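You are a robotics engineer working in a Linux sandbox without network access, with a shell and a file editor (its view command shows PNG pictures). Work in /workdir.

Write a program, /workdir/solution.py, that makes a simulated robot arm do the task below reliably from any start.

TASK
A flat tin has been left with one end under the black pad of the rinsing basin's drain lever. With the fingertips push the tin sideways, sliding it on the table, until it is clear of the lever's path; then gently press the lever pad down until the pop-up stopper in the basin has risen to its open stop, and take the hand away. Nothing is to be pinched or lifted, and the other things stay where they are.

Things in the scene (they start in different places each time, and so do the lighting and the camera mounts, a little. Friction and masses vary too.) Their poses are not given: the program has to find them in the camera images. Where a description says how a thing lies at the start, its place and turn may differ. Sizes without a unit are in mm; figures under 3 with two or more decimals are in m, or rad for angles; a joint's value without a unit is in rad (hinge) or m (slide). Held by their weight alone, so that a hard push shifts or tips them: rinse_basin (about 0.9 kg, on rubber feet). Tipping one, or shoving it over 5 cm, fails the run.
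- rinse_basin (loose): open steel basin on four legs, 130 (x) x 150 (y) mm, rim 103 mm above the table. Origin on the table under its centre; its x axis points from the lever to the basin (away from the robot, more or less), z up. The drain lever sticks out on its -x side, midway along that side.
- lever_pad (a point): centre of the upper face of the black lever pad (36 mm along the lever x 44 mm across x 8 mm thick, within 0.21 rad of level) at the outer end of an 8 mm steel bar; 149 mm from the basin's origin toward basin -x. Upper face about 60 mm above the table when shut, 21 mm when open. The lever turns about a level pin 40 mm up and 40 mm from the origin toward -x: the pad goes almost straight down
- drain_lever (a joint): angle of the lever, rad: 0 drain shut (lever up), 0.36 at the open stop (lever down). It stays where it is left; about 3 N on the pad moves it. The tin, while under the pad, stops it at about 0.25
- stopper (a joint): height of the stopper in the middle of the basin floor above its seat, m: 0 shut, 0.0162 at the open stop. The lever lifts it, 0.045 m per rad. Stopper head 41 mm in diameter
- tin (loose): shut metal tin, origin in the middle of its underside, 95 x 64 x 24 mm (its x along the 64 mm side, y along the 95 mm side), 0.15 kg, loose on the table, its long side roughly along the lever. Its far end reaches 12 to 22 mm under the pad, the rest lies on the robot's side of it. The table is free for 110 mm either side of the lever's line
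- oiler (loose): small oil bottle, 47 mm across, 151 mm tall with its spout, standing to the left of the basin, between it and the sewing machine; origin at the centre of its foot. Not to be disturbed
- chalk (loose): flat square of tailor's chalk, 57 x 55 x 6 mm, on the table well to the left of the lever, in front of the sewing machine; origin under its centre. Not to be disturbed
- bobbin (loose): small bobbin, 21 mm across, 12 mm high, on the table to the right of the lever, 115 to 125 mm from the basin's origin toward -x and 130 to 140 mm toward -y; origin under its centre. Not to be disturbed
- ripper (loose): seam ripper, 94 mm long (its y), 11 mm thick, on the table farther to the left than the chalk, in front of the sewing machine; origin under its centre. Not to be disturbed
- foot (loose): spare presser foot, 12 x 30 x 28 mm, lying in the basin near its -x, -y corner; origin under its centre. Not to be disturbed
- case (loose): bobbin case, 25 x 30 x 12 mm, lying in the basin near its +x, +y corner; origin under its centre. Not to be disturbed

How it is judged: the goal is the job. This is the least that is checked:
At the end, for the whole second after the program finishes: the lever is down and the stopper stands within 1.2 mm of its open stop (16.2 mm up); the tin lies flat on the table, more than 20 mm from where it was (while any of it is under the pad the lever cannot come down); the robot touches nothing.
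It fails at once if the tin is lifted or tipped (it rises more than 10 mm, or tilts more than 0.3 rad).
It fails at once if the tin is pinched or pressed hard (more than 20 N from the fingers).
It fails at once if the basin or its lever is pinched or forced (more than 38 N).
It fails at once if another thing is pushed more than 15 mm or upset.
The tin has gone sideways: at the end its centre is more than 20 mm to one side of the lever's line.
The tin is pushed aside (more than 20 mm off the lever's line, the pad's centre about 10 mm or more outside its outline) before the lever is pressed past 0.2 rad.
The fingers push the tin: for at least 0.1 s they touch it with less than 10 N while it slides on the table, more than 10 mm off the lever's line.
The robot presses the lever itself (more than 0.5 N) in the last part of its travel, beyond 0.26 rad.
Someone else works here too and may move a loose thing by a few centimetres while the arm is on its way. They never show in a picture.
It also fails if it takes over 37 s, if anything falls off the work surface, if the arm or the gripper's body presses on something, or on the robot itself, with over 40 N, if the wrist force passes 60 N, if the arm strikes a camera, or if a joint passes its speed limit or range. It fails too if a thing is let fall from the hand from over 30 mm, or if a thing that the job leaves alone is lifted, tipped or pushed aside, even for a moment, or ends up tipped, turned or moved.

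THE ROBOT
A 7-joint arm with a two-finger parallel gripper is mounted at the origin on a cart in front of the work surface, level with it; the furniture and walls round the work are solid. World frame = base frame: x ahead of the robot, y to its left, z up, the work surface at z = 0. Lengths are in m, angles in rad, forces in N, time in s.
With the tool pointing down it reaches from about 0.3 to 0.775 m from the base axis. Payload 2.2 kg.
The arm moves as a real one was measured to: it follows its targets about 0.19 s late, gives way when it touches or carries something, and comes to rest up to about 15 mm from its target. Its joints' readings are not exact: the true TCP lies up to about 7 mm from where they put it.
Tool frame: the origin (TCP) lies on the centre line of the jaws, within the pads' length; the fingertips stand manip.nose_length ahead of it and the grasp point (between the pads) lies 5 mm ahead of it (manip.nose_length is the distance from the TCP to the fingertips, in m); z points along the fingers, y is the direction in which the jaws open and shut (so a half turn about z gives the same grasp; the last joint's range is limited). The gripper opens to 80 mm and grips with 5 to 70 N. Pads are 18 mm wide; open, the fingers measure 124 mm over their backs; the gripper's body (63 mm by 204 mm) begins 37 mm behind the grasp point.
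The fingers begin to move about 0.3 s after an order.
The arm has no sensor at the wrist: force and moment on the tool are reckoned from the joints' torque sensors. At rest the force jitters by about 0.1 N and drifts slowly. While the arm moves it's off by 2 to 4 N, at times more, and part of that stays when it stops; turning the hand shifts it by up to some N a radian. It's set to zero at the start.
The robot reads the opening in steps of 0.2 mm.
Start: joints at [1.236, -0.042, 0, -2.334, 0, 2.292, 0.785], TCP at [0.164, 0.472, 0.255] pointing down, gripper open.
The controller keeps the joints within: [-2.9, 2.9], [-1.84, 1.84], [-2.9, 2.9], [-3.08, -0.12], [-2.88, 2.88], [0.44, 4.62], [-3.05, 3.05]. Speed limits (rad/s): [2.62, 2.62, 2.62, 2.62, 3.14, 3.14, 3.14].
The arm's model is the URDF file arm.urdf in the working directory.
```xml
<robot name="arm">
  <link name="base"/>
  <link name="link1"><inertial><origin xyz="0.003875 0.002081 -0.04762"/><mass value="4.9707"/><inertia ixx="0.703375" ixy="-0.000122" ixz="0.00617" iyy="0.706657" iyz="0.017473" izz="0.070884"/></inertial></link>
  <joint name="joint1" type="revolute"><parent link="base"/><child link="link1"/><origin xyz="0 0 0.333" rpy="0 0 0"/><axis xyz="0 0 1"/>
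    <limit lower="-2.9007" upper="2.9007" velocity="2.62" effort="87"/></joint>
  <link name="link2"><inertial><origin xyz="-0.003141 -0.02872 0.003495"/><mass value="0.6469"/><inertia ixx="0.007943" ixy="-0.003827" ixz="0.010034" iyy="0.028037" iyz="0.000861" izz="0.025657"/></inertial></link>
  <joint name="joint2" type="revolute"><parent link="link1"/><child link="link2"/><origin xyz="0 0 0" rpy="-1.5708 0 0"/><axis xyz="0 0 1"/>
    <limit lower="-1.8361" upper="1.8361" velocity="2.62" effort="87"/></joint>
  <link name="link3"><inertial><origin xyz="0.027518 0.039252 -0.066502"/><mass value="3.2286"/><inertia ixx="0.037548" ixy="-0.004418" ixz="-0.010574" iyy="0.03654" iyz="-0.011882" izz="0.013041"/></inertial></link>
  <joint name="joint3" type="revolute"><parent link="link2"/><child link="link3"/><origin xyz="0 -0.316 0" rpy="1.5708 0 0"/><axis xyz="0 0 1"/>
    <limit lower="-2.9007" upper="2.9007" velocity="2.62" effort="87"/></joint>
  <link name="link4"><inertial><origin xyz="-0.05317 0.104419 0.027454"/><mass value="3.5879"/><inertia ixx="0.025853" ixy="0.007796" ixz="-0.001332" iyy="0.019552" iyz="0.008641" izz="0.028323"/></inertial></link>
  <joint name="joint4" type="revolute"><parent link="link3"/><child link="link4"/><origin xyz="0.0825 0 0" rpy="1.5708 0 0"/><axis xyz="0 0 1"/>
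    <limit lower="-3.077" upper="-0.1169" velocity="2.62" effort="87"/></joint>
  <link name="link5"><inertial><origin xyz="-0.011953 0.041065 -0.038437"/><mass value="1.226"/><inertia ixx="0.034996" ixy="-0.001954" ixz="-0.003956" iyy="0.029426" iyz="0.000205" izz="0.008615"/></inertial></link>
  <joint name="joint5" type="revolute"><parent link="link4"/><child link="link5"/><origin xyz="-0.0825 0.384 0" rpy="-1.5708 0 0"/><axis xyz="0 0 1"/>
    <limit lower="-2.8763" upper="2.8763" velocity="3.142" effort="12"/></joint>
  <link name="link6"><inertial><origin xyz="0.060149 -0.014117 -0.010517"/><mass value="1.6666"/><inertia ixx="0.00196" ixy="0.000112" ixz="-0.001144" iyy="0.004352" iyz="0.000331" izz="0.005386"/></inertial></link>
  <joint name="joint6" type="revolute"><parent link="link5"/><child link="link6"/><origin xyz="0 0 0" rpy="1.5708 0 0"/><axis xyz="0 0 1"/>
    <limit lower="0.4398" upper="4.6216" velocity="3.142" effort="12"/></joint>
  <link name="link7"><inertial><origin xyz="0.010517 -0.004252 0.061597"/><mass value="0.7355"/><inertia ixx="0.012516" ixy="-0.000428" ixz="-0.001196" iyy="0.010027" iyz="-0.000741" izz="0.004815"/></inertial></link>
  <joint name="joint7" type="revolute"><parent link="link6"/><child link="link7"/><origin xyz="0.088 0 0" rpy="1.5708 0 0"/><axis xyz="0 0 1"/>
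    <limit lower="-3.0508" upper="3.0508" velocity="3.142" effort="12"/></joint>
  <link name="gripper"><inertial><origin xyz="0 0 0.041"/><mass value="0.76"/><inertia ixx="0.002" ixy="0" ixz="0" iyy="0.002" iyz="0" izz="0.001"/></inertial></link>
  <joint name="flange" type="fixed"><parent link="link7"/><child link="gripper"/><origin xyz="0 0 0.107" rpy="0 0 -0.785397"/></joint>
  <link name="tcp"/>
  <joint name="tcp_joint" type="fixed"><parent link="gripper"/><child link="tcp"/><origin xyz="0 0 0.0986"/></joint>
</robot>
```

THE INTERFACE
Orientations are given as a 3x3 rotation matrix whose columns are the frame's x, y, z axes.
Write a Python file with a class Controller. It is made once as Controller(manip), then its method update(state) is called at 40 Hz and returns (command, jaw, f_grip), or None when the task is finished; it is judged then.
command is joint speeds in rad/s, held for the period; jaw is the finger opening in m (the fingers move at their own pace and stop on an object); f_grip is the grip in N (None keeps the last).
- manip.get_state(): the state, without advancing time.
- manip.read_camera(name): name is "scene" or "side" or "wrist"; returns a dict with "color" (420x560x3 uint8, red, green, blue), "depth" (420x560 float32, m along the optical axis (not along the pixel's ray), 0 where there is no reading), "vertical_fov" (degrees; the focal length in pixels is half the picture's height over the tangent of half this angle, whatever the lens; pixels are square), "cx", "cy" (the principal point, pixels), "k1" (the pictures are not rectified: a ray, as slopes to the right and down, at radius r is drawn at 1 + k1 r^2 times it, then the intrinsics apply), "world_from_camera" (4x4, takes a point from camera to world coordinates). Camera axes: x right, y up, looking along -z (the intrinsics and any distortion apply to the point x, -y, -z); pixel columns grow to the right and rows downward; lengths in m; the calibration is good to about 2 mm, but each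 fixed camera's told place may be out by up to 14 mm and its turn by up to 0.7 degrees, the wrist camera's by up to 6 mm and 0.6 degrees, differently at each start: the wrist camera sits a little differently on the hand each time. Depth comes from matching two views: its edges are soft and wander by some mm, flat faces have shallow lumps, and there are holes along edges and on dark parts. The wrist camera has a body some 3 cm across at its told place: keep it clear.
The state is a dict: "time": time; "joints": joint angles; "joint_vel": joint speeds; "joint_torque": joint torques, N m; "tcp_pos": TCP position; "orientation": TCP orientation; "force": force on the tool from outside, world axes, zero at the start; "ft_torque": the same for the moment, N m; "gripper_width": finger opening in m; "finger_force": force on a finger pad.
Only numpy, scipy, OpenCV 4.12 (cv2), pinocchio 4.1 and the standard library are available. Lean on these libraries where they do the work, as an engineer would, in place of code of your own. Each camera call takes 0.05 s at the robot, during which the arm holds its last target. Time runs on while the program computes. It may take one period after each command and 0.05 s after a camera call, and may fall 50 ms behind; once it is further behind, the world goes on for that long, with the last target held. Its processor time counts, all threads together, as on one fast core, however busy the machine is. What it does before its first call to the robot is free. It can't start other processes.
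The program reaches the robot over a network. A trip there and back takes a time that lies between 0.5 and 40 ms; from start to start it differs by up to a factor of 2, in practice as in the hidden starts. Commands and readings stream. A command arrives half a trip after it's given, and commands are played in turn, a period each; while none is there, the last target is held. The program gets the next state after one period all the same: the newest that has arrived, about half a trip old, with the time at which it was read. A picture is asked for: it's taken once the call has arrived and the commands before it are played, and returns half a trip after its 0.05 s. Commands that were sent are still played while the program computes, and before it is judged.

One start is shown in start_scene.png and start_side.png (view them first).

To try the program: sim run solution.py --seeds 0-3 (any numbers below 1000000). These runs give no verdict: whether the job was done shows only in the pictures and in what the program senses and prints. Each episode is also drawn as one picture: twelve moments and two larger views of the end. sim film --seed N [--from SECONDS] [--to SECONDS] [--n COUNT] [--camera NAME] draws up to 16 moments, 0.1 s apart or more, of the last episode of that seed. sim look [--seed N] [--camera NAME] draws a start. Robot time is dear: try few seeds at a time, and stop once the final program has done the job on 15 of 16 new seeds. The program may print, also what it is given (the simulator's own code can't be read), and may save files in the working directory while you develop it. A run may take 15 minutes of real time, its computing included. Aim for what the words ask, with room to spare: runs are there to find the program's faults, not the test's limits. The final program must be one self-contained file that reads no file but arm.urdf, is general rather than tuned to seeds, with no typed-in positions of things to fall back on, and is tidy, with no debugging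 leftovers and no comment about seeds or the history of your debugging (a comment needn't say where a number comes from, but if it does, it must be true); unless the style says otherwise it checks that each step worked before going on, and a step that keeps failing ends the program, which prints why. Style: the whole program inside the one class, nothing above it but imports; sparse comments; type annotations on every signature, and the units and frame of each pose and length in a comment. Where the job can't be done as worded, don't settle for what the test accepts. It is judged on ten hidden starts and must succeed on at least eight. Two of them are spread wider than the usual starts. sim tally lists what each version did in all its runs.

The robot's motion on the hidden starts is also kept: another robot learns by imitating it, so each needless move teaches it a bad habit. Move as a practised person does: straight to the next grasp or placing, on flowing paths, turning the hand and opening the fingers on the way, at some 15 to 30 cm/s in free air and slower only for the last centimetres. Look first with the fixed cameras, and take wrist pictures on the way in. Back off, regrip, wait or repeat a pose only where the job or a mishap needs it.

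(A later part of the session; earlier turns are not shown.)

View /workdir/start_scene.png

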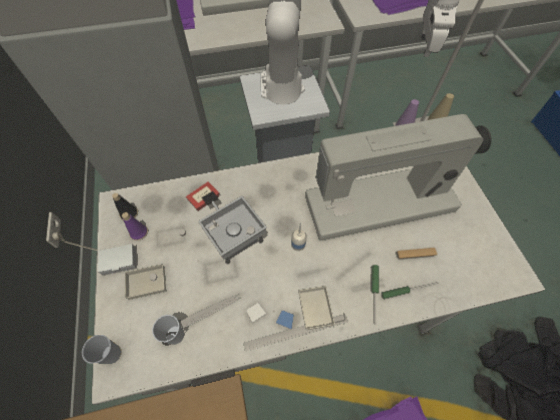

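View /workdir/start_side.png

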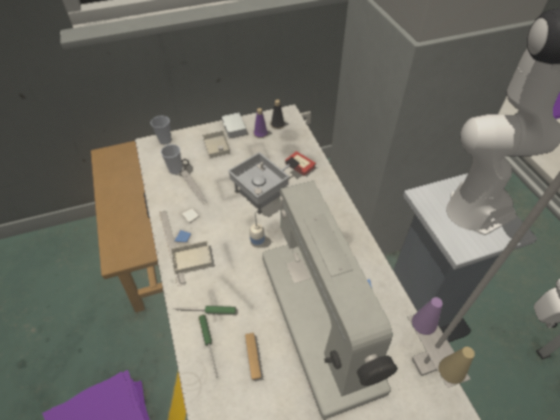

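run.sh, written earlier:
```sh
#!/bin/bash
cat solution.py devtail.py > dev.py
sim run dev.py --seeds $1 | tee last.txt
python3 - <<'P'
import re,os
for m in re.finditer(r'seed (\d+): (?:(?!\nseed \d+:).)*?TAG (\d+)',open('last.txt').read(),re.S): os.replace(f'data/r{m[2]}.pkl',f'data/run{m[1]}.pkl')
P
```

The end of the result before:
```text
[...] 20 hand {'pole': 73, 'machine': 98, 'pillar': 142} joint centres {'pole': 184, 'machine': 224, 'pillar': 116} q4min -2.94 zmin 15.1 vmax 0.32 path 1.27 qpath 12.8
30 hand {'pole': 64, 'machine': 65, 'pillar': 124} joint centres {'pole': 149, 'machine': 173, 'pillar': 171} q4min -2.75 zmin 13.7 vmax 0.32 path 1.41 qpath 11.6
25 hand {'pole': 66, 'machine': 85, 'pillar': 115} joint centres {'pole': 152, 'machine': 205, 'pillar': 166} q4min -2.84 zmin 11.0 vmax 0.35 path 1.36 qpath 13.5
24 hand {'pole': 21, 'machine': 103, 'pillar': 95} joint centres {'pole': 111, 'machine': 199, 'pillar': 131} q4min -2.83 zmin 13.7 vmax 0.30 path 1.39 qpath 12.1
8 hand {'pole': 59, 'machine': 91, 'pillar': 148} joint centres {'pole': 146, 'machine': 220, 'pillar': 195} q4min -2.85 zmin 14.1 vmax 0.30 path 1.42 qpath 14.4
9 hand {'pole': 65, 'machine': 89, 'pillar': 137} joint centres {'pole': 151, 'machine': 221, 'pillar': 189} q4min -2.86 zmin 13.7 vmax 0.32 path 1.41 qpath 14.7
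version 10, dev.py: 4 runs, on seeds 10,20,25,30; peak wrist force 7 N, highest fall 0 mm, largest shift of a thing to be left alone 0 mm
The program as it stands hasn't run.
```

```bash
cd /workdir && wc solution.py && cat solution.py | head -400
```

```bash
cd /workdir && sed -n '400,900p' solution.py
```

```bash
cd /workdir && sim tally; cat run.sh; cat devtail.py
```

```text
  692  4646 39684 solution.py
from collections.abc import Generator
from itertools import product
from types import SimpleNamespace
from typing import Any

import cv2
import numpy as np
import pinocchio as pin
from scipy.optimize import least_squares


class Controller:
    """Slides the tin from under the drain lever with shut fingers, then presses the lever down.

    Lengths are in m, angles in rad, times in s, forces in N. Positions are in the base frame
    unless a comment says otherwise. A flat pose is (x, y, yaw) on the table, in the base frame.
    The tip is the point midway between the fingertips; the tip frame has the tool's axes.
    A spot is a place for the tip: (x, y) in the base frame and its height above the table.
    """

    DT = 0.025  # s, control period
    LAG = 0.21  # s, from a command to the arm's reading of it
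    RAMP = 0.4  # s, to reach cruising speed
    TRIES = 3

    # How far each joint trails its target through friction, rad, and its lag beyond LAG, s.
    FRICTION = np.array([0.009, 0.009, 0.005, 0.015, 0.014, 0.017, 0.018])
    EXTRA_LAG = np.array([0.0, 0.065, 0.0, 0.05, 0.0, 0.0, 0.0])

    # Sizes, m, along each thing's own x, y (and z).
    TIN = np.array([0.064, 0.095, 0.024])
    PAD = np.array([0.036, 0.044, 0.008])
    BASIN = np.array([0.130, 0.150])
    OILER_HEIGHT = 0.151
    LEVER_REACH = 0.149  # m, from the basin's origin to the pad's centre
    PAD_SHUT, PAD_OPEN = 0.060, 0.0205  # m, the centre of the pad's upper face above the table

    # The hand, m, tip frame.
    FINGER = np.array([0.008, 0.015])  # half sizes (x, y) of the shut fingertips
    FINGER_BACK = 0.018  # y of the finger's back at the height of the tin's lid
    TAPER = 0.155  # slope of the finger's back
    NOSE_UNSEEN = 0.004  # how far the fingers' outline in a depth picture falls short of their ends
    # Lower and upper corners of boxes round the fingertips, fingers, body, camera and wrist.
    HAND_BOXES = (((-0.009, -0.015, -0.018), (0.009, 0.015, 0.0)),
                  ((-0.010, -0.022, -0.046), (0.010, 0.022, -0.018)),
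                  ((-0.032, -0.102, -0.112), (0.032, 0.102, -0.046)),
                  ((0.032, -0.005, -0.110), (0.093, 0.030, -0.076)),
                  ((-0.050, -0.050, -0.200), (0.050, 0.050, -0.112)))

    # The hand leans back so that its body passes behind the pad and its camera clears the basin.
    # Each stance is a tilt, rad, and how far behind the tin's centre the finger bears, m.
    STANCES = ((0.5, 0.0), (0.72, 0.0), (0.72, 0.012))
    SLANTS = (0.0, 0.2, 0.4, 0.6)  # rad, turns of the push towards the robot, for when room is short
    HOVER_HEIGHT, PUSH_HEIGHT = 0.105, 0.015  # m, tip above the table
    START_GAP = 0.015  # m, from the finger to the tin before the push
    OVERTRAVEL = 0.0015  # m, of the fingertip past the lever's open stop
    SWING_RADIUS = 0.38  # m, from the base axis to the tip, midway to the work

    # The obstacle map: cell size, layer thickness and lower corner (x, y), m, base frame.
    CELL, LAYER = 0.005, 0.01
    MAP_CORNER, MAP_SHAPE, LAYERS = np.array([-0.1, -0.7]), (200, 200), 24

    def __init__(self, manip: Any) -> None:
        cv2.setNumThreads(1)
        self.model = pin.buildModelFromUrdf("arm.urdf")
        tcp = self.model.frames[self.model.getFrameId("tcp")]
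        nose = pin.SE3(np.eye(3), np.array([0.0, 0.0, manip.nose_length]))
        self.tip_frame = self.model.addFrame(
            pin.Frame("tip", tcp.parentJoint, tcp.placement * nose, pin.FrameType.OP_FRAME))
        self.data = self.model.createData()
        self.manip = manip
        self.hand_points = np.vstack([self._box_surface(*box) for box in self.HAND_BOXES])
        self.unit_rim = np.array([xy for xy in product(range(-8, 9), repeat=2) if 8 in np.abs(xy)]) / 16
        self.cell_centres = self.MAP_CORNER + (np.dstack(np.indices(self.MAP_SHAPE)) + 0.5) * self.CELL
        self.rays: dict[str, np.ndarray] = {}
        self.tin: np.ndarray | None = None  # flat pose
        self.pad: np.ndarray | None = None  # flat pose, x along the lever towards the basin
        self.pad_height = self.PAD_SHUT  # m above the table
        self.pad_seen = False  # by the wrist camera
        self.heights = np.zeros(self.MAP_SHAPE)  # m above the table, of the obstacle in each cell
        self.table = 0.0  # m, the table's z as the arm's readings put it
        self.clock = 0.0  # s of commands sent
        self.strokes: list[SimpleNamespace] = []
        self.history: list[np.ndarray] = []  # time and wanted tip position of recent commands
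        self.trim = np.zeros(3)  # m, added to the tip's target against friction and sag
        self.slack = np.zeros(7)  # rad, added to the joints' targets against friction
        self.lead = np.zeros(7)  # rad, added to them against their extra lag
        self.force = np.zeros(3)  # N, on the tool, smoothed
        self.script = self._run()

    def update(self, state: dict) -> tuple[np.ndarray, float, float] | None:
        self.state = state
        self.tip = state["tcp_pos"] + state["orientation"][:, 2] * self.manip.nose_length  # m, base frame
        self.force += 0.4 * (state["force"] - self.force)
        try:
            next(self.script)
        except StopIteration:
            return None
        return self._servo(), 0.0, 10.0

    # The job. Each yield lets one control period pass.

    def _run(self) -> Generator:
        self.joints = self.state["joints"].copy()  # where the joints are wanted
        self.target = self.joints.copy()  # where the commands sent so far put their targets
        self.goal = np.r_[self.tip, self.joints]  # where the strokes end: tip position, posture
        try:
            self._survey()
            yield from self._clear_tin()
            yield from self._open_drain()
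            print("Done: the tin is aside and the lever is down.")
        except RuntimeError as reason:
            print(f"Stopped: {reason}.")
            self._halt()
            self._withdraw()
        yield from self._wait(-self.LAG)

    def _survey(self) -> None:
        self._calibrate_wrist()
        for _ in range(self.TRIES):
            view = self._view("scene")
            self.heights = self._height_map(view)
            basin = self._find_basin(self.heights)
            if basin is None:
                continue
            self.pad = basin - np.r_[self.LEVER_REACH * self._axes(basin[2])[:, 0], 0.0]
            self.tin = self._find_tin(view, None)
            if self.tin is not None:
                break
        else:
            raise RuntimeError("the scene camera does not show the basin and the tin")
        level = self.cell_centres[np.abs(self.heights) < 0.01].astype(np.float32)
        self.table_outline = cv2.convexHull(level)  # m, (x, y) in the base frame
        self.heights = self._obstacles(self.heights, 0.008)
        self._build_field()

    def _clear_tin(self) -> Generator:
        push = self._plan_push()
        middle = (self.tip + push.hover) / 2
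        outward = middle[:2] * (self.SWING_RADIUS / np.linalg.norm(middle[:2]) - 1)
        bows = np.array([[0.0, 0.0, 0.06], [*outward * 2, 0.0]])  # high at first, wide of the base only later
        self._go(push.hover, push.attitude, 0.26, self._posture(push), bows)
        for _ in range(self.TRIES + 1):
            push = yield from self._come_beside_tin(push)
            if push.ready:
                yield from self._slide_tin(push)
            yield from self._rise_behind_pad(push)
            if push.ready:
                self._go_over_pad()
                yield from self._wait(0.55)
                seen = yield from self._look()
                clear = self._gap(self.tin) > 0.004 and abs(self._aside(self.tin)) > 0.028
                if seen.tin and self.pad_seen and clear:
                    return
            yield from self._wait(0.2)
            push = self._plan_push(push, 0.03)
            yield
            self._go(push.hover, push.attitude, 0.2, self._posture(push))
        raise RuntimeError("the tin would not come clear of the lever")

    def _come_beside_tin(self, push: SimpleNamespace) -> Generator:
        """Lowers the fingers beside the tin, looking on the way. Returns the push as last planned."""
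        yield from self._wait(0.75)
        yield from self._look()
        earlier, push = push, self._plan_push(push, 0.03)
        yield
        self._go(push.hover, push.attitude, 0.25, None if push.kind == earlier.kind else self._posture(push))
        yield from self._wait(self.RAMP)
        if self.state["gripper_width"] > 0.005:
            raise RuntimeError("the fingers did not shut")
        self._go(push.start, push.attitude, 0.15)
        for remaining, largest_shift in ((0.87, 0.04), (0.53, 0.012)):  # s, m
            yield from self._wait(remaining)
            seen = yield from self._look()
            earlier, push = push, self._plan_push(push, 0.12)
            if not push.fits:
                raise RuntimeError("there is no room for the hand beside the tin")
            if push.kind != earlier.kind or np.linalg.norm(push.start - earlier.start) > largest_shift:
                self._halt()
                return push
            self._go(push.start, push.attitude, 0.2)
        if not seen.tin:
            self._halt()
            return push
        push.ready = yield from self._wait(0.27, force_limit=8.0)
        return push

    def _slide_tin(self, push: SimpleNamespace) -> Generator:
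        self._go(push.end, push.attitude, 0.08)
        if not (yield from self._wait(0.1, force_limit=5.0)):
            # Let go of a jammed tin before rising, or the finger would lift it.
            self._go(self._spot() - 0.015 * np.r_[push.along, 0.0], push.attitude, 0.1)
            yield from self._wait(-self.LAG)
        self.tin = push.outcome

    def _rise_behind_pad(self, push: SimpleNamespace) -> Generator:
        """Draws the fingers off the tin and up past the pad's outer edge."""
        spot, attitude = self._aim()
        if push.ready:
            lever = self._axes(self.pad[2])[:, 0]
            under = (spot[:2] - self.pad[:2]) @ lever + self.PAD[0] / 2 + self.FINGER[0]
            spot[:2] -= 0.009 * push.along + 2 * max(under + 0.006, 0.0) * lever
            self._go(spot, attitude, 0.15)
        self._go(self._drawn_back(spot, attitude, self.PAD_SHUT + 0.028), attitude, 0.18)
        yield from self._wait(0.35)

    def _go_over_pad(self) -> tuple[np.ndarray, np.ndarray]:
        """Heads for just above the pad. Returns the press as planned."""
        attitude, contact = self._plan_press()
        self._go(contact + [0.0, 0.0, self.pad_height + 0.016], attitude, 0.15)
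        return attitude, contact

    def _open_drain(self) -> Generator:
        overtravel = self.OVERTRAVEL
        for _ in range(self.TRIES):
            attitude, contact = self._go_over_pad()
            yield from self._wait(0.3)
            # The basin rocks at some 5 N on the pad, so the press ends by depth and not by force.
            bottom = contact + [0.0, 0.0, self.PAD_OPEN - overtravel]
            self._go(bottom, attitude, 0.045)
            if (yield from self._wait(0.0, force_limit=12.0)):
                deadline = self.clock + 0.5
                while self.clock < deadline and self._spot()[2] > bottom[2] + self.OVERTRAVEL + 0.0003:
                    yield
            self._withdraw()
            yield from self._wait(0.0)
            if (yield from self._look()).pad:
                if self.pad_height < self.PAD_OPEN + 0.0025:
                    return
                overtravel += 0.0015
        raise RuntimeError("the lever could not be seen to stay down at its stop")

    # Planning

    def _plan_push(self, current: SimpleNamespace | None = None, loyalty: float = 0.0) -> SimpleNamespace:
        """The side, slant and stance with the most room; another must beat the current one by `loyalty`."""
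        pushes = [push for side, slant in product((1, -1), self.SLANTS) for push in self._lay_out_pushes(side, slant)]
        costs = [push.cost + (not push.fits) - loyalty * bool(current and push.kind == current.kind)
                 for push in pushes]
        return pushes[int(np.argmin(costs))]

    def _lay_out_pushes(self, side: int, slant: float) -> Generator:
        """Pushes at the tin's centre from the lever's left (side 1) or right (side -1), one for each stance."""
        skew = (self.tin[2] - self.pad[2] + np.pi / 4) % (np.pi / 2) - np.pi / 4
        heading = self.pad[2] - side * max(slant, -side * skew)
        forward, left = self._axes(heading).T
        along = -side * left
        reach = (self.TIN[:2] / 2 / np.maximum(np.abs(along @ self._axes(self.tin[2])), 1e-6)).min()
        contact = self.tin[:2] - reach * along

        # As it slides, the tin swings about the contact until it lies flush against the finger.
        swing = heading - self.pad[2] - skew
        travels = np.arange(0.03, 0.15, 0.004)
        turns = swing * np.minimum(travels / 0.08, 1.0)
        centres = contact + np.c_[travels + reach * np.cos(turns), side * reach * np.sin(turns)] @ [along, forward]
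        outcomes = np.c_[centres, self.tin[2] + turns]
        rims = self._rim(outcomes, self.TIN)
        tin_room = np.minimum.accumulate(self._room(np.dstack([rims, np.zeros(rims.shape[:2])])))
        edge_room = np.array([cv2.pointPolygonTest(self.table_outline, tuple(centre), True) for centre in centres])
        costs = (self._want(self._gap(outcomes), 0.018) + self._want(-side * self._aside(centres) - 0.025, 0.03)
                 + self._want(tin_room, 0.022) + self._want(edge_room, 0.055) + 0.1 * travels + 0.05 * slant)
        best = int(np.argmin(costs))

        for tilt, setback in self.STANCES:
            # The leaning finger bears behind its tip, and its taper skews the line of contact.
            attitude = pin.rpy.rpyToMatrix(np.pi, -tilt, heading - side * self.TAPER * np.tan(tilt))
            touch = contact - self.FINGER_BACK * along + (0.002 + 0.009 * np.tan(tilt) - setback) * forward
            start = np.r_[touch - self.START_GAP * along, self.PUSH_HEIGHT]
            end = np.r_[touch + travels[best] * along, self.PUSH_HEIGHT]
            hover = self._drawn_back(start, attitude, self.HOVER_HEIGHT)
            spots = np.vstack([np.linspace(hover, start, 4), (start + end) / 2, end])
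            hand = (spots[:, None] + self.hand_points @ attitude.T).reshape(-1, 3)
            beside = np.maximum(self._outside(self.pad, hand[:, :2], self.PAD), 0.0)
            over = np.abs(hand[:, 2] - self.pad_height + self.PAD[2] / 2) - self.PAD[2]
            pad_room = np.hypot(beside, np.maximum(over, 0.0)).min()
            hand_room = self._room(hand)
            cost = (costs[best] + self._want(hand_room, 0.035) + 2 * self._want(pad_room, 0.011)
                    + 0.03 * tilt + 6 * setback + 0.05 * np.linalg.norm(hover - self._spot()))
            yield SimpleNamespace(kind=(side, slant, tilt, setback), attitude=attitude, along=along,
                                  hover=hover, start=start, end=end, outcome=outcomes[best], cost=cost,
                                  fits=pad_room > 0.002 and hand_room > -0.005, ready=False)

    def _plan_press(self) -> tuple[np.ndarray, np.ndarray]:
        """The hand's attitude, and the tip's spot for touching the pad's centre were it at table height."""
        _, pitch, heading = pin.rpy.matrixToRpy(self._aim()[1])
        options = []
        for turn, tilt in product((0.0, 0.25, -0.25), (-pitch, self.STANCES[-1][0])):
            attitude = pin.rpy.rpyToMatrix(np.pi, -tilt, heading + turn)
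            askew = 0.2 * self.FINGER[1] * abs(np.sin(heading + turn - self.pad[2]))  # a corner meets the slope
            contact = np.r_[self.pad[:2], askew] + self.FINGER[0] * attitude[:, 0]
            room = self._room(contact + [0.0, 0.0, self.PAD_OPEN] + self.hand_points @ attitude.T)
            options.append((self._want(room, 0.025) + 0.05 * (abs(turn) + abs(tilt + pitch)), attitude, contact))
        return options[int(np.argmin([option[0] for option in options]))][1:]

    def _posture(self, push: SimpleNamespace) -> np.ndarray:
        """Joint angles at the hover spot from which the rest takes little motion, the arm clear."""
        press = np.r_[self.pad[:2], self.PAD_OPEN]
        spots = [push.hover, push.start, push.end, press + [0, 0, 0.06], press]
        bearing, heading = np.arctan2(push.start[1], push.start[0]), pin.rpy.matrixToRpy(push.attitude)[2]
        options = []
        for swivel, roll, bend in ((0, 0, 3.5), (0, 1.2, 2.7), (-0.3, 1.2, 2.7), (0, -1.2, 2.7),
                                   (0, 1.2, 3.6), (0, -1.2, 3.6)):
            seed = np.array([bearing - swivel, 0.6, swivel, -2.3, roll, bend, np.pi / 4 + bearing - heading - roll])
            path = [self._ik((push.start + push.end) / 2, push.attitude, seed, 0.008, 10)]
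            cost = 0.0
            for spot in spots:
                path.append(self._ik(spot, push.attitude, path[-1], 0.008, 5))
                twist = np.linalg.norm(pin.log3(self._fk(path[-1]).rotation @ push.attitude.T))
                elbow = self.data.oMi[4].translation + np.outer([0.05, -0.05], self.data.oMi[4].rotation[:, 2])
                wrist = np.array([self.data.oMi[joint].translation for joint in (5, 7)])
                cost = max(cost, 20 * twist + 40 * max(0.13 - self._room(np.vstack([elbow, wrist])), 0.0))
            cost += np.linalg.norm(np.diff(path[1:], axis=0), axis=1).sum()
            options.append((cost + 0.4 * np.linalg.norm(path[1] - self.goal[3:]), path[1]))
        return options[int(np.argmin([option[0] for option in options]))][1]

    @staticmethod
    def _want(room: np.ndarray, enough: float) -> np.ndarray:
        """The cost of having less room than enough, both in m."""
        return 0.2 * np.maximum(1 - room / enough, 0.0) ** 2

    def _gap(self, tin: np.ndarray) -> np.ndarray:
        """Distance, m, seen from above, from the pad to a tin at each of the flat poses."""
        return self._outside(self.pad, self._rim(tin, self.TIN), self.PAD).min(axis=-1)

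    def _aside(self, points: np.ndarray) -> np.ndarray:
        """How far, m, points (x, y) lie to the left of the lever's line."""
        return (points[..., :2] - self.pad[:2]) @ self._axes(self.pad[2])[:, 1]

    def _room(self, spots: np.ndarray) -> np.ndarray:
        """Least level distance, m, from each set of spots to an obstacle; negative inside one."""
        cells = np.clip((spots[..., :2] - self.MAP_CORNER) / self.CELL, 0, self.MAP_SHAPE[0] - 1).astype(int)
        layers = np.clip(spots[..., 2] / self.LAYER - 0.5, 0, self.LAYERS - 1).astype(int)
        return self.field[layers, cells[..., 0], cells[..., 1]].min(axis=-1)

    def _build_field(self) -> None:
        """Signed level distance, m, to the nearest obstacle, for each layer and cell."""
        solid = (self.heights > self.LAYER * np.arange(self.LAYERS)[:, None, None]).astype(np.uint8)
        self.field = self.CELL * np.array([
            cv2.distanceTransform(1 - layer, cv2.DIST_L2, 3) - cv2.distanceTransform(layer, cv2.DIST_L2, 3)
            for layer in solid])

    def _obstacles(self, heights: np.ndarray, noise: float) -> np.ndarray:
        """The height map less the tin, the pad, and whatever is below `noise` m."""
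        tin = (self._outside(self.tin, self.cell_centres, self.TIN) < 0.035) & (heights < 0.04)
        pad = (self._outside(self.pad, self.cell_centres, self.PAD) < 0.04) & (heights < 0.075)
        basin = self.pad + np.r_[self.LEVER_REACH * self._axes(self.pad[2])[:, 0], 0.0]
        bottle = (heights > 0.07) & (self._outside(basin, self.cell_centres, self.BASIN) > 0.02)
        heights = np.where(bottle, np.maximum(heights, self.OILER_HEIGHT), heights)  # its spout is too thin to see
        solid = ((heights > noise) & ~tin & ~pad).astype(np.uint8)
        return np.where(solid & (cv2.boxFilter(solid, -1, (3, 3), normalize=False) > 2), heights, 0.0)

    # Moving. The wanted path is a sum of smooth strokes, which overlap to round its corners.

    def _go(self, spot: np.ndarray, attitude: np.ndarray, speed: float, posture: np.ndarray | None = None,
            bows: np.ndarray | None = None) -> None:
        """Adds a stroke that ends with the tip at `spot`; `bows` bend its first and second half, m."""
        tip = spot + [0.0, 0.0, self.table]
        goal = np.r_[tip, self._ik(tip, attitude, self.goal[3:] if posture is None else posture, 0.008, 6)]
        change = goal - self.goal
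        cruise = max(np.linalg.norm(change[:3]) / speed, np.abs(change[3:]).max() / 1.2, 0.1)
        ramp = min(self.RAMP, np.sqrt(cruise * self.RAMP))
        duration = max(cruise + ramp, 2 * ramp)
        self.strokes.append(SimpleNamespace(end=self.clock + duration, duration=duration, ramp=ramp,
                                            change=change, bows=np.zeros((2, 3)) if bows is None else bows))
        self.goal = goal

    def _withdraw(self) -> None:
        spot, attitude = self._aim()
        self._go(self._drawn_back(spot, attitude, self.HOVER_HEIGHT), attitude, 0.18)

    @staticmethod
    def _drawn_back(spot: np.ndarray, attitude: np.ndarray, height: float) -> np.ndarray:
        """The spot raised to `height` m nearly along the fingers, so that the wrist camera sees past them."""
        return spot + max(height - spot[2], 0.0) * attitude[:, 2] / attitude[2, 2] * [0.75, 0.75, 1.0]

    def _halt(self) -> None:
        self.goal = self._wanted()
        self.strokes.clear()

    def _wait(self, remaining: float, force_limit: float = np.inf) -> Generator:
        """Lets the strokes run until `remaining` s are left. Halts and returns False on a hard touch."""
        rest = self.force.copy()
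        end = max([stroke.end for stroke in self.strokes], default=self.clock)
        while self.clock < end - remaining:
            if np.linalg.norm(self.force - rest) > force_limit:
                self._halt()
                return False
            yield
        return True

    def _aim(self) -> tuple[np.ndarray, np.ndarray]:
        """The spot and the attitude at which the strokes end."""
        return self.goal[:3] - [0.0, 0.0, self.table], self._fk(self.goal[3:]).rotation

    def _spot(self) -> np.ndarray:
        return self.tip - [0.0, 0.0, self.table]

    def _wanted(self) -> np.ndarray:
        """The tip position and the posture that the strokes ask for now."""
        self.strokes = [stroke for stroke in self.strokes if stroke.end > self.clock]
```

```text
        self.strokes = [stroke for stroke in self.strokes if stroke.end > self.clock]
        wanted = self.goal.copy()
        for stroke in self.strokes:
            left = stroke.end - self.clock
            edge = min(left, stroke.duration - left)
            eased = min(edge, stroke.ramp)
            part = edge - eased / 2 - stroke.ramp / (2 * np.pi) * np.sin(np.pi * eased / stroke.ramp)
            part /= stroke.duration - stroke.ramp
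            done = 1 - part if edge == left else part
            wanted -= stroke.change * (1 - done)
            wanted[:3] += 4 * done * (1 - done) * (np.array([1 - done, done]) @ stroke.bows)
        return wanted

    def _servo(self) -> np.ndarray:
        """Joint speeds, rad/s, for the next period."""
        self.clock += self.DT
        wanted = self._wanted()
        self.history = self.history[-20:] + [np.r_[self.state["time"], wanted[:3]]]
        past = np.array(self.history)
        due = np.array([np.interp(self.state["time"] - self.LAG, past[:, 0], past[:, i]) for i in (1, 2, 3)])
        speed = np.linalg.norm(wanted[:3] - due) / self.LAG
        gain = 2.5 / (1 + (speed / 0.12) ** 2)
        self.trim = np.clip(self.trim + gain * self.DT * (due - self.tip), -0.018, 0.018)
        joints = self._ik(wanted[:3] + self.trim, self._fk(wanted[3:]).rotation, wanted[3:], 0.04, 4)
        step, self.joints = joints - self.joints, joints
        self.slack = np.clip(self.slack + 3.0 * step, -self.FRICTION, self.FRICTION)
        self.lead += 0.5 * (self.EXTRA_LAG * step / self.DT - self.lead)
        command = (joints + self.slack + self.lead - self.target) / self.DT
        command /= max(1.0, np.abs(command).max() / 1.8)
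        self.target += command * self.DT
        return command

    def _fk(self, joints: np.ndarray) -> pin.SE3:
        pin.forwardKinematics(self.model, self.data, joints)
        return pin.updateFramePlacement(self.model, self.data, self.tip_frame).copy()

    def _ik(self, tip: np.ndarray, attitude: np.ndarray, anchor: np.ndarray, pull: float, steps: int) -> np.ndarray:
        """Joint angles for a tip pose, drawn towards `anchor` with a weight of `pull` m/rad."""
        task = np.array([1.0, 1.0, 1.0, 0.15, 0.15, 0.15])
        spring = pull ** 2 * np.array([1.0, 1.0, 2.0, 1.0, 0.5, 0.5, 0.3])
        joints = anchor.copy()
        for _ in range(steps):
            jacobian = task[:, None] * pin.computeFrameJacobian(
                self.model, self.data, joints, self.tip_frame, pin.LOCAL_WORLD_ALIGNED)
            pose = pin.updateFramePlacement(self.model, self.data, self.tip_frame)
            error = task * np.concatenate([tip - pose.translation, pin.log3(attitude @ pose.rotation.T)])
            step = np.linalg.solve(jacobian.T @ jacobian + np.diag(spring),
                                   jacobian.T @ error + spring * (anchor - joints))
            joints = np.clip(joints + step / max(1.0, 2 * np.abs(step).max()),
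                             self.model.lowerPositionLimit + 0.08, self.model.upperPositionLimit - 0.08)
        return joints

    # Seeing

    def _look(self) -> Generator:
        """Updates the table, pad, tin and obstacles from the wrist camera. Returns which were seen."""
        view = self._view("wrist")
        self.table = view.table
        pad = self._find_pad(view)
        if pad is not None:
            self.pad, self.pad_height = pad
            self.pad_seen = True
        tin = self._find_tin(view, self.tin)
        if tin is not None:
            if not self.pad_seen:  # the scene camera's error is much the same at the pad as at the tin
                self.pad[:2] += np.clip(tin[:2] - self.tin[:2], -0.015, 0.015)
            self.tin = tin
        yield
        heights = self._height_map(view)
        fresh = self._obstacles(heights, 0.004)
        renewed = (heights > -0.01) & (self.heights < 0.07)  # taller things overhang or reach out of view
        self.heights = np.where(renewed, fresh, np.maximum(self.heights, fresh))
        self._build_field()
        yield
        return SimpleNamespace(tin=tin is not None, pad=pad is not None)

    def _shoot(self, name: str) -> SimpleNamespace:
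        """A picture with its pixels' rays (camera frame, unit depth) and the camera's told pose."""
        shot = self.manip.read_camera(name)
        step = 2 if name == "wrist" else 1
        if name not in self.rays:
            rows, cols = shot["depth"].shape
            focal = rows / 2 / np.tan(np.radians(shot["vertical_fov"]) / 2)
            u, v = np.meshgrid(np.arange(0, cols, step), np.arange(0, rows, step))
            x, y = (u - shot["cx"]) / focal, (v - shot["cy"]) / focal
            scale = 1 + shot["k1"] * (x * x + y * y)
            scale = 1 + shot["k1"] * (x * x + y * y) / scale ** 2
            self.rays[name] = np.dstack([x / scale, -y / scale, -np.ones_like(x)]).astype(np.float32)
        return SimpleNamespace(
            color=shot["color"][::step, ::step].astype(np.float32), rays=self.rays[name],
            depth=np.ascontiguousarray(shot["depth"][::step, ::step]), pose=np.array(shot["world_from_camera"]))

    def _calibrate_wrist(self) -> None:
        """Finds where the wrist camera sits on the hand from the open fingers, with the arm at rest."""
        view = self._shoot("wrist")
        self.told_mount = self._fk(self.state["joints"]).inverse().homogeneous @ view.pose  # tip frame from camera
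        eye = self.told_mount[:3, 3]
        near = (view.depth > 0) & (view.depth < 0.16)
        rays = view.rays[near] @ self.told_mount[:3, :3].T
        points = eye + rays * view.depth[near][:, None]  # m, tip frame
        rise = np.arctan2(rays[:, 2], -rays[:, 0])
        corners = []  # m, tip frame: each fingertip's outer corner on the camera's side
        for side in (1, -1):
            finger = side * points[:, 1] > 0
            if finger.sum() < 300:
                raise RuntimeError("the wrist camera does not show the fingers")
            below_end = np.percentile(rise[finger], 99.5) - rise
            face = finger & (below_end > 0.015) & (below_end < 0.06)
            front = np.median(points[face & (side * points[:, 1] > np.median(side * points[face, 1])), 0])
            outline = eye + rays * ((front - eye[0]) / rays[:, :1])
            corners.append([front, side * np.percentile(side * outline[face, 1], 98),
                            np.median(outline[finger & (below_end < 0.002), 2])])
        error = np.mean(corners, axis=0) - [self.FINGER[0], 0.0, -self.NOSE_UNSEEN]
        self.mount = self.told_mount.copy()  # tip frame from camera, corrected
        self.mount[:3, 3] -= error

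    def _view(self, name: str) -> SimpleNamespace:
        """A picture levelled on the table: eye, rays and points in the base frame, z above the table."""
        view = self._shoot(name)
        view.valid = view.depth > 0
        view.hand = np.zeros_like(view.valid)
        pivot = view.pose[:3, 3]
        if name == "wrist":
            hand = view.pose @ np.linalg.inv(self.told_mount)
            view.pose, pivot = hand @ self.mount, hand[:3, 3]
            local = cv2.transform(view.rays * view.depth[..., None], self.mount[:3])
            fingers = (local[..., 2] < 0.002) & (local[..., 0] < 0.02) & (np.abs(local[..., 1]) < 0.04)
            view.hand = self._grow(view.valid & (fingers | (local[..., 2] < -0.025) & (local[..., 0] < 0.04)), 7)
            view.valid &= ~view.hand
        points = cv2.transform(view.rays[::3, ::3] * view.depth[::3, ::3, None], view.pose[:3])
        points = points[view.valid[::3, ::3]].astype(float)
        points = points[(points[:, 0] > 0.3) & (np.hypot(points[:, 0], points[:, 1]) < 0.95)]
        plane, basis = np.zeros(3), np.c_[points[:, :2], np.ones(len(points))]
        for band in (0.04, 0.015, 0.007, 0.004):
            flat = np.abs(points[:, 2] - basis @ plane) < band
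            if flat.sum() < 200:
                raise RuntimeError(f"the {name} camera does not show the table")
            plane = np.linalg.solve(basis[flat].T @ basis[flat], basis[flat].T @ points[flat, 2])
        view.table = plane @ [pivot[0], pivot[1], 1.0]
        level = pin.exp3(np.array([-plane[1], plane[0], 0.0]))
        view.eye = pivot + level @ (view.pose[:3, 3] - pivot) - [0.0, 0.0, view.table]
        view.rays = cv2.transform(view.rays, level @ view.pose[:3, :3])
        view.points = view.eye.astype(np.float32) + view.rays * view.depth[..., None]
        view.height = np.where(view.valid, view.points[..., 2], np.nan)
        return view

    def _height_map(self, view: SimpleNamespace) -> np.ndarray:
        """The highest point in each cell, m above the table; -1 where nothing is seen."""
        median = cv2.medianBlur(view.depth, 3)
        steep = cv2.morphologyEx(median, cv2.MORPH_GRADIENT, np.ones((3, 3), np.uint8))
        steep = steep > 0.036 * median  # soft edges put points in mid-air
        points = view.points[view.valid & (np.abs(view.depth - median) < 0.01) & ~steep]
        cells = np.floor((points[:, :2] - self.MAP_CORNER) / self.CELL).astype(int)
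        off_robot = np.hypot(points[:, 0], points[:, 1]) > 0.27
        inside = ((cells >= 0) & (cells < self.MAP_SHAPE)).all(axis=1) & off_robot
        heights = np.full(self.MAP_SHAPE, -1.0, np.float32)
        np.maximum.at(heights, tuple(cells[inside].T), points[inside, 2])
        return heights

    def _find_basin(self, heights: np.ndarray) -> np.ndarray | None:
        """Flat pose of the basin, its x axis pointing away from the robot."""
        tray = ((heights > 0.06) & (heights < 0.125)).astype(np.uint8)
        tray = cv2.morphologyEx(tray, cv2.MORPH_CLOSE, np.ones((5, 5), np.uint8))
        tray = cv2.morphologyEx(tray, cv2.MORPH_OPEN, cv2.getStructuringElement(cv2.MORPH_ELLIPSE, (11, 11)))
        best, least = None, 0.008
        for contour in cv2.findContours(tray, cv2.RETR_EXTERNAL, cv2.CHAIN_APPROX_NONE)[0]:
            outline = self.cell_centres[contour[:, 0, 1], contour[:, 0, 0]]
            if not 0.1 < np.ptp(outline, axis=0).min() < 0.25:
                continue
            for yaw in (-0.6, 0.0, 0.6):
                fit = least_squares(self._outside, np.r_[outline.mean(axis=0), yaw], args=(outline, self.BASIN),
                                    loss="soft_l1", f_scale=0.003, x_scale=[1, 1, 15], xtol=1e-4, max_nfev=15)
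                error = np.abs(fit.fun).mean()
                if error < least and abs(fit.x[2]) < 1.2:
                    best, least = fit.x, error
        return best

    def _find_tin(self, view: SimpleNamespace, guess: np.ndarray | None) -> np.ndarray | None:
        """Flat pose of the red tin near the pad."""
        red, green, blue = cv2.split(view.color)
        lid = view.eye[:2] + view.rays[..., :2] / view.rays[..., 2:] * (self.TIN[2] - view.eye[2])
        mask = (red > 1.45 * np.maximum(green, blue) + 4) & ~view.hand & ~(view.height > 0.04)
        mask[mask] = np.linalg.norm(lid[mask] - self.pad[:2], axis=-1) < 0.22
        top = np.abs(view.height - self.TIN[2]) < 0.006
        mask = self._largest_blob(mask, top)
        if mask is None:
            return None
        pose, sides = self._enclose(lid[mask & top])
        whole = guess is None or np.abs(sides - self.TIN[:2]).max() < 0.008
        guesses = [pose] if whole else [guess, np.r_[pose[:2], guess[2]]]
        hidden = self._grow((view.height > 0.04) | view.hand, 5)
        return self._fit_box(view, mask, hidden, self.TIN, self.TIN[2], guesses)

    def _find_pad(self, view: SimpleNamespace) -> tuple[np.ndarray, float] | None:
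        """Flat pose of the black pad, and the height of its upper face's centre above the table, m."""
        red, green, blue = cv2.split(view.color)
        grey = np.maximum(np.maximum(red, green), blue)
        raised = (view.height > 0.01) & (view.height < 0.075)
        bright = np.percentile(grey[::3, ::3], 75)
        dark = (grey < 0.6 * bright) & (red < 1.3 * np.maximum(green, blue) + 4)
        close = dark & raised
        close[close] = np.linalg.norm(view.points[close][:, :2] - self.pad[:2], axis=-1) < 0.08
        if close.sum() < 40:
            return None
        dark &= grey < max(0.4 * bright, 2.2 * np.percentile(grey[close], 20))
        dark &= (raised | ~view.valid) & ~view.hand
        bar = int(0.012 / np.median(view.depth[close]) / self._pixel(view)) | 1  # pixels, wider than the bar
        disc = cv2.getStructuringElement(cv2.MORPH_ELLIPSE, (bar, bar))
        dark &= self._grow(cv2.morphologyEx(dark.astype(np.uint8), cv2.MORPH_OPEN, disc), 3)
        mask = self._largest_blob(dark, close)
        if mask is None:
            return None
        face = view.points[~self._grow(~mask, 7) & view.valid].astype(float)
        if len(face) < 30:
            return None
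        centre = np.median(face, axis=0)
        pose = self._fit_box(view, mask, self._grow(view.hand, 3), self.PAD, centre[2],
                             [np.r_[centre[:2], self.pad[2]]])
        if pose is None:
            return None
        along = (face[:, :2] - pose[:2]) @ self._axes(pose[2])[:, 0]
        slope = np.interp(centre[2], [self.PAD_OPEN, self.PAD_SHUT], [0.21, -0.15])
        return pose, float(np.median(face[:, 2] - slope * along))

    def _fit_box(self, view: SimpleNamespace, mask: np.ndarray, hidden: np.ndarray, size: np.ndarray,
                 top: float, guesses: list[np.ndarray]) -> np.ndarray | None:
        """Flat pose of a box, its top `top` m above the table, whose silhouette matches the mask's."""
        hull = np.zeros(mask.shape, np.uint8)
        cv2.polylines(hull, [cv2.convexHull(cv2.findNonZero(mask.astype(np.uint8)))], True, 1)
        outline = (hull > 0) & self._grow(mask, 3)
        hidden = np.pad(hidden[2:-2, 2:-2], 2, constant_values=True)
        if (outline & ~hidden).sum() < 25:
            return None
        rays, covered = view.rays[outline].astype(float), hidden[outline]
        levels = top - size[2] * np.array([0.0, 0.5, 1.0])
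        hits = view.eye[:2] + rays[:, :2] / rays[:, 2:] * (levels - view.eye[2])[:, None, None]
        half_pixel = self._pixel(view) * (view.eye[2] - top) / 2

        def misfit(pose: np.ndarray) -> np.ndarray:
            gaps = self._outside(pose, hits, size).min(axis=0) + half_pixel
            gaps[covered] = np.maximum(gaps[covered], 0.0)  # the box may go on behind what hides it
            return np.concatenate([gaps, (pose - guesses[0]) * [0.02, 0.02, 0.002]])

        leeway = np.array([0.1, 0.1, 0.6])
        fits = [least_squares(misfit, guess, bounds=(guess - leeway, guess + leeway), loss="soft_l1",
                              f_scale=0.001, x_scale=[1, 1, 20], xtol=1e-4, max_nfev=15) for guess in guesses]
        best = fits[int(np.argmin([fit.cost for fit in fits]))]
        return best.x if np.percentile(np.abs(best.fun[:-3][~covered]), 70) < 0.003 + half_pixel else None

    # Geometry

    @staticmethod
    def _pixel(view: SimpleNamespace) -> float:
        """A pixel's size, m, at 1 m depth."""
        return float(np.linalg.norm(view.rays[1, 0] - view.rays[0, 0]))

    @staticmethod
    def _axes(yaw: float) -> np.ndarray:
        return np.array([[np.cos(yaw), -np.sin(yaw)], [np.sin(yaw), np.cos(yaw)]])

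    def _outside(self, pose: np.ndarray, points: np.ndarray, size: np.ndarray) -> np.ndarray:
        """How far, m, points (x, y) lie outside a rectangle at a flat pose; negative inside."""
        beyond = np.abs((points - pose[:2]) @ self._axes(pose[2])) - size[:2] / 2
        return np.maximum(beyond[..., 0], beyond[..., 1])

    def _rim(self, pose: np.ndarray, size: np.ndarray) -> np.ndarray:
        """Points (x, y) round a rectangle, for each of the flat poses."""
        x, y = (self.unit_rim * size[:2]).T
        cos, sin = np.cos(pose[..., 2:]), np.sin(pose[..., 2:])
        return pose[..., None, :2] + np.stack([cos * x - sin * y, sin * x + cos * y], axis=-1)

    @staticmethod
    def _enclose(points: np.ndarray) -> tuple[np.ndarray, np.ndarray]:
        """Flat pose (x along the short side) and sides, m, of the least rectangle round points (x, y)."""
        centre, sides, degrees = cv2.minAreaRect(points.astype(np.float32))
        yaw = np.radians(degrees) + (np.pi / 2 if sides[0] > sides[1] else 0.0)
        return np.array([*centre, (yaw + np.pi / 2) % np.pi - np.pi / 2]), np.sort(sides)

    @staticmethod
    def _grow(mask: np.ndarray, pixels: int) -> np.ndarray:
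        return cv2.dilate(mask.astype(np.uint8), np.ones((pixels, pixels), np.uint8)) > 0

    @staticmethod
    def _largest_blob(mask: np.ndarray, votes: np.ndarray) -> np.ndarray | None:
        count, labels = cv2.connectedComponents(mask.astype(np.uint8))
        tally = np.bincount(labels[mask & votes], minlength=count)
        return labels == tally.argmax() if tally.max() >= 40 else None

    @staticmethod
    def _box_surface(low: tuple, high: tuple) -> np.ndarray:
        ticks = [np.linspace(a, b, int((b - a) / 0.02) + 2) for a, b in zip(low, high)]
        grid = np.stack(np.meshgrid(*ticks), axis=-1).reshape(-1, 3)
        return grid[((grid == low) | (grid == high)).any(axis=1)]
```

```text
version 1, probe0.py: 6 runs, on seeds 0-5; peak wrist force 0 N, highest fall 0 mm, largest shift of a thing to be left alone 0 mm
version 2, probe1.py: 2 runs, on seeds 0,25; peak wrist force 3 N, highest fall 0 mm, largest shift of a thing to be left alone 0 mm
version 3, dev.py: 1 runs, on seeds 0; peak wrist force 7 N, highest fall 0 mm, largest shift of a thing to be left alone 4 mm
version 4, dev.py: 4 runs, on seeds 1-4; peak wrist force 10 N, highest fall 10 mm, largest shift of a thing to be left alone 3 mm
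version 5, dev.py: 4 runs, on seeds 4,11-12,22; peak wrist force 9 N, highest fall 0 mm, largest shift of a thing to be left alone 13 mm
version 6, dev.py: 4 runs, on seeds 1,4,7,11; peak wrist force 8 N, highest fall 0 mm, largest shift of a thing to be left alone 0 mm
version 7, dev.py: 3 runs, on seeds 4-5,24; peak wrist force 8 N, highest fall 0 mm, largest shift of a thing to be left alone 2 mm
version 8, dev.py: 1 runs, on seeds 8; peak wrist force 7 N, highest fall 0 mm, largest shift of a thing to be left alone 2 mm
version 9, dev.py: 1 runs, on seeds 9; peak wrist force 6 N, highest fall 0 mm, largest shift of a thing to be left alone 0 mm
version 10, dev.py: 4 runs, on seeds 10,20,25,30; peak wrist force 7 N, highest fall 0 mm, largest shift of a thing to be left alone 0 mm
The program as it stands hasn't run.
#!/bin/bash
cat solution.py devtail.py > dev.py
sim run dev.py --seeds $1 | tee last.txt
python3 - <<'P'
import re,os
for m in re.finditer(r'seed (\d+): (?:(?!\nseed \d+:).)*?TAG (\d+)',open('last.txt').read(),re.S): os.replace(f'data/r{m[2]}.pkl',f'data/run{m[1]}.pkl')
P


import pickle, time as _t, os
np.set_printoptions(precision=1,suppress=True,linewidth=200)
def _F(p): return None if p is None else np.r_[p[:2]*1e3,np.degrees(p[2])]
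class _Rec:
    def __init__(s,m,c): s.m=m; s.c=c; s.nose_length=m.nose_length; s.pics=[]
    def read_camera(s,n):
        r=s.m.read_camera(n); s.pics.append((s.c.state['time'],n,r)); return r
_Base=Controller
class Controller(_Base):
    def __init__(s,m):
        super().__init__(_Rec(m,s)); s.log=[]; s.ev=[]
    def P(s,*a): s.ev.append(f"{s.state['time']:.2f} "+' '.join(map(str,a)))
    def update(s,st):
        r=super().update(st)
        s.log.append(dict(st,tip=s.tip,want=s._wanted(),trim=s.trim.copy(),qc=s.joints.copy(),table=s.table))
        if r is None:
            for n in('wrist','scene'): s.manip.read_camera(n)
            tag=f'{int(_t.time()*1000)%10**8}'
            pickle.dump(dict(log=s.log,pics=s.manip.pics,ev=s.ev,mount=s.mount,told=s.told_mount,s0=s.log[0]),open(f'data/r{tag}.pkl','wb'))
            print('TAG',tag,'cal',(s.told_mount-s.mount)[:3,3]*1e3); print('\n'.join(s.ev))
        return r
    def _survey(s):
        super()._survey(); s.P('scene pad',_F(s.pad),'tin',_F(s.tin))
    def _look(s):
        r=yield from super()._look()
        s.P('look',int(r.pad),int(r.tin),'at',s._spot()*1e3,'table %.1f'%(s.table*1e3),'pad',_F(s.pad),'h %.1f'%(s.pad_height*1e3),'tin',_F(s.tin),'gap %.1f aside %.1f'%(s._gap(s.tin)*1e3,s._aside(s.tin)*1e3)); return r
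    def _plan_push(s,c=None,l=0):
        p=super()._plan_push(c,l)
        if c is None or c.kind!=p.kind: s.P('plan',p.kind,'cost %.3f'%p.cost,p.start*1e3,p.end*1e3,'exp',_F(p.outcome))
        return p
    def _slide_tin(s,p):
        s.P('slide',p.kind,'cost %.3f'%p.cost,'from',_F(s.tin),'exp',_F(p.outcome),'gap %.1f'%(s._gap(p.outcome)*1e3)); yield from super()._slide_tin(p)
    def _halt(s): s.P('HALT',s.state['force']); super()._halt()
    def _withdraw(s):
        s.P('withdraw from',s._spot()*1e3,'F',s.state['force'],'trim',s.trim*1e3)
        if EXTRA: s.manip.read_camera('wrist')
        super()._withdraw()
EXTRA=False
_u=Controller.update
def _upd(s,st):
    if len(s.log)>4 and s.pad_seen and np.linalg.norm(st['tcp_pos'][:2]-s.pad[:2])<.02:
        d=st['force'][2]-np.mean([l['force'][2] for l in s.log[-4:]])
        if d>1.7: s.P('  step %.1f N at z %.1f..%.1f'%(d,(s.log[-1]['tip'][2]-s.table)*1e3,(st['tcp_pos'][2]+st['orientation'][2,2]*.0136-s.table)*1e3))
    return _u(s,st)
Controller.update=_upd
```

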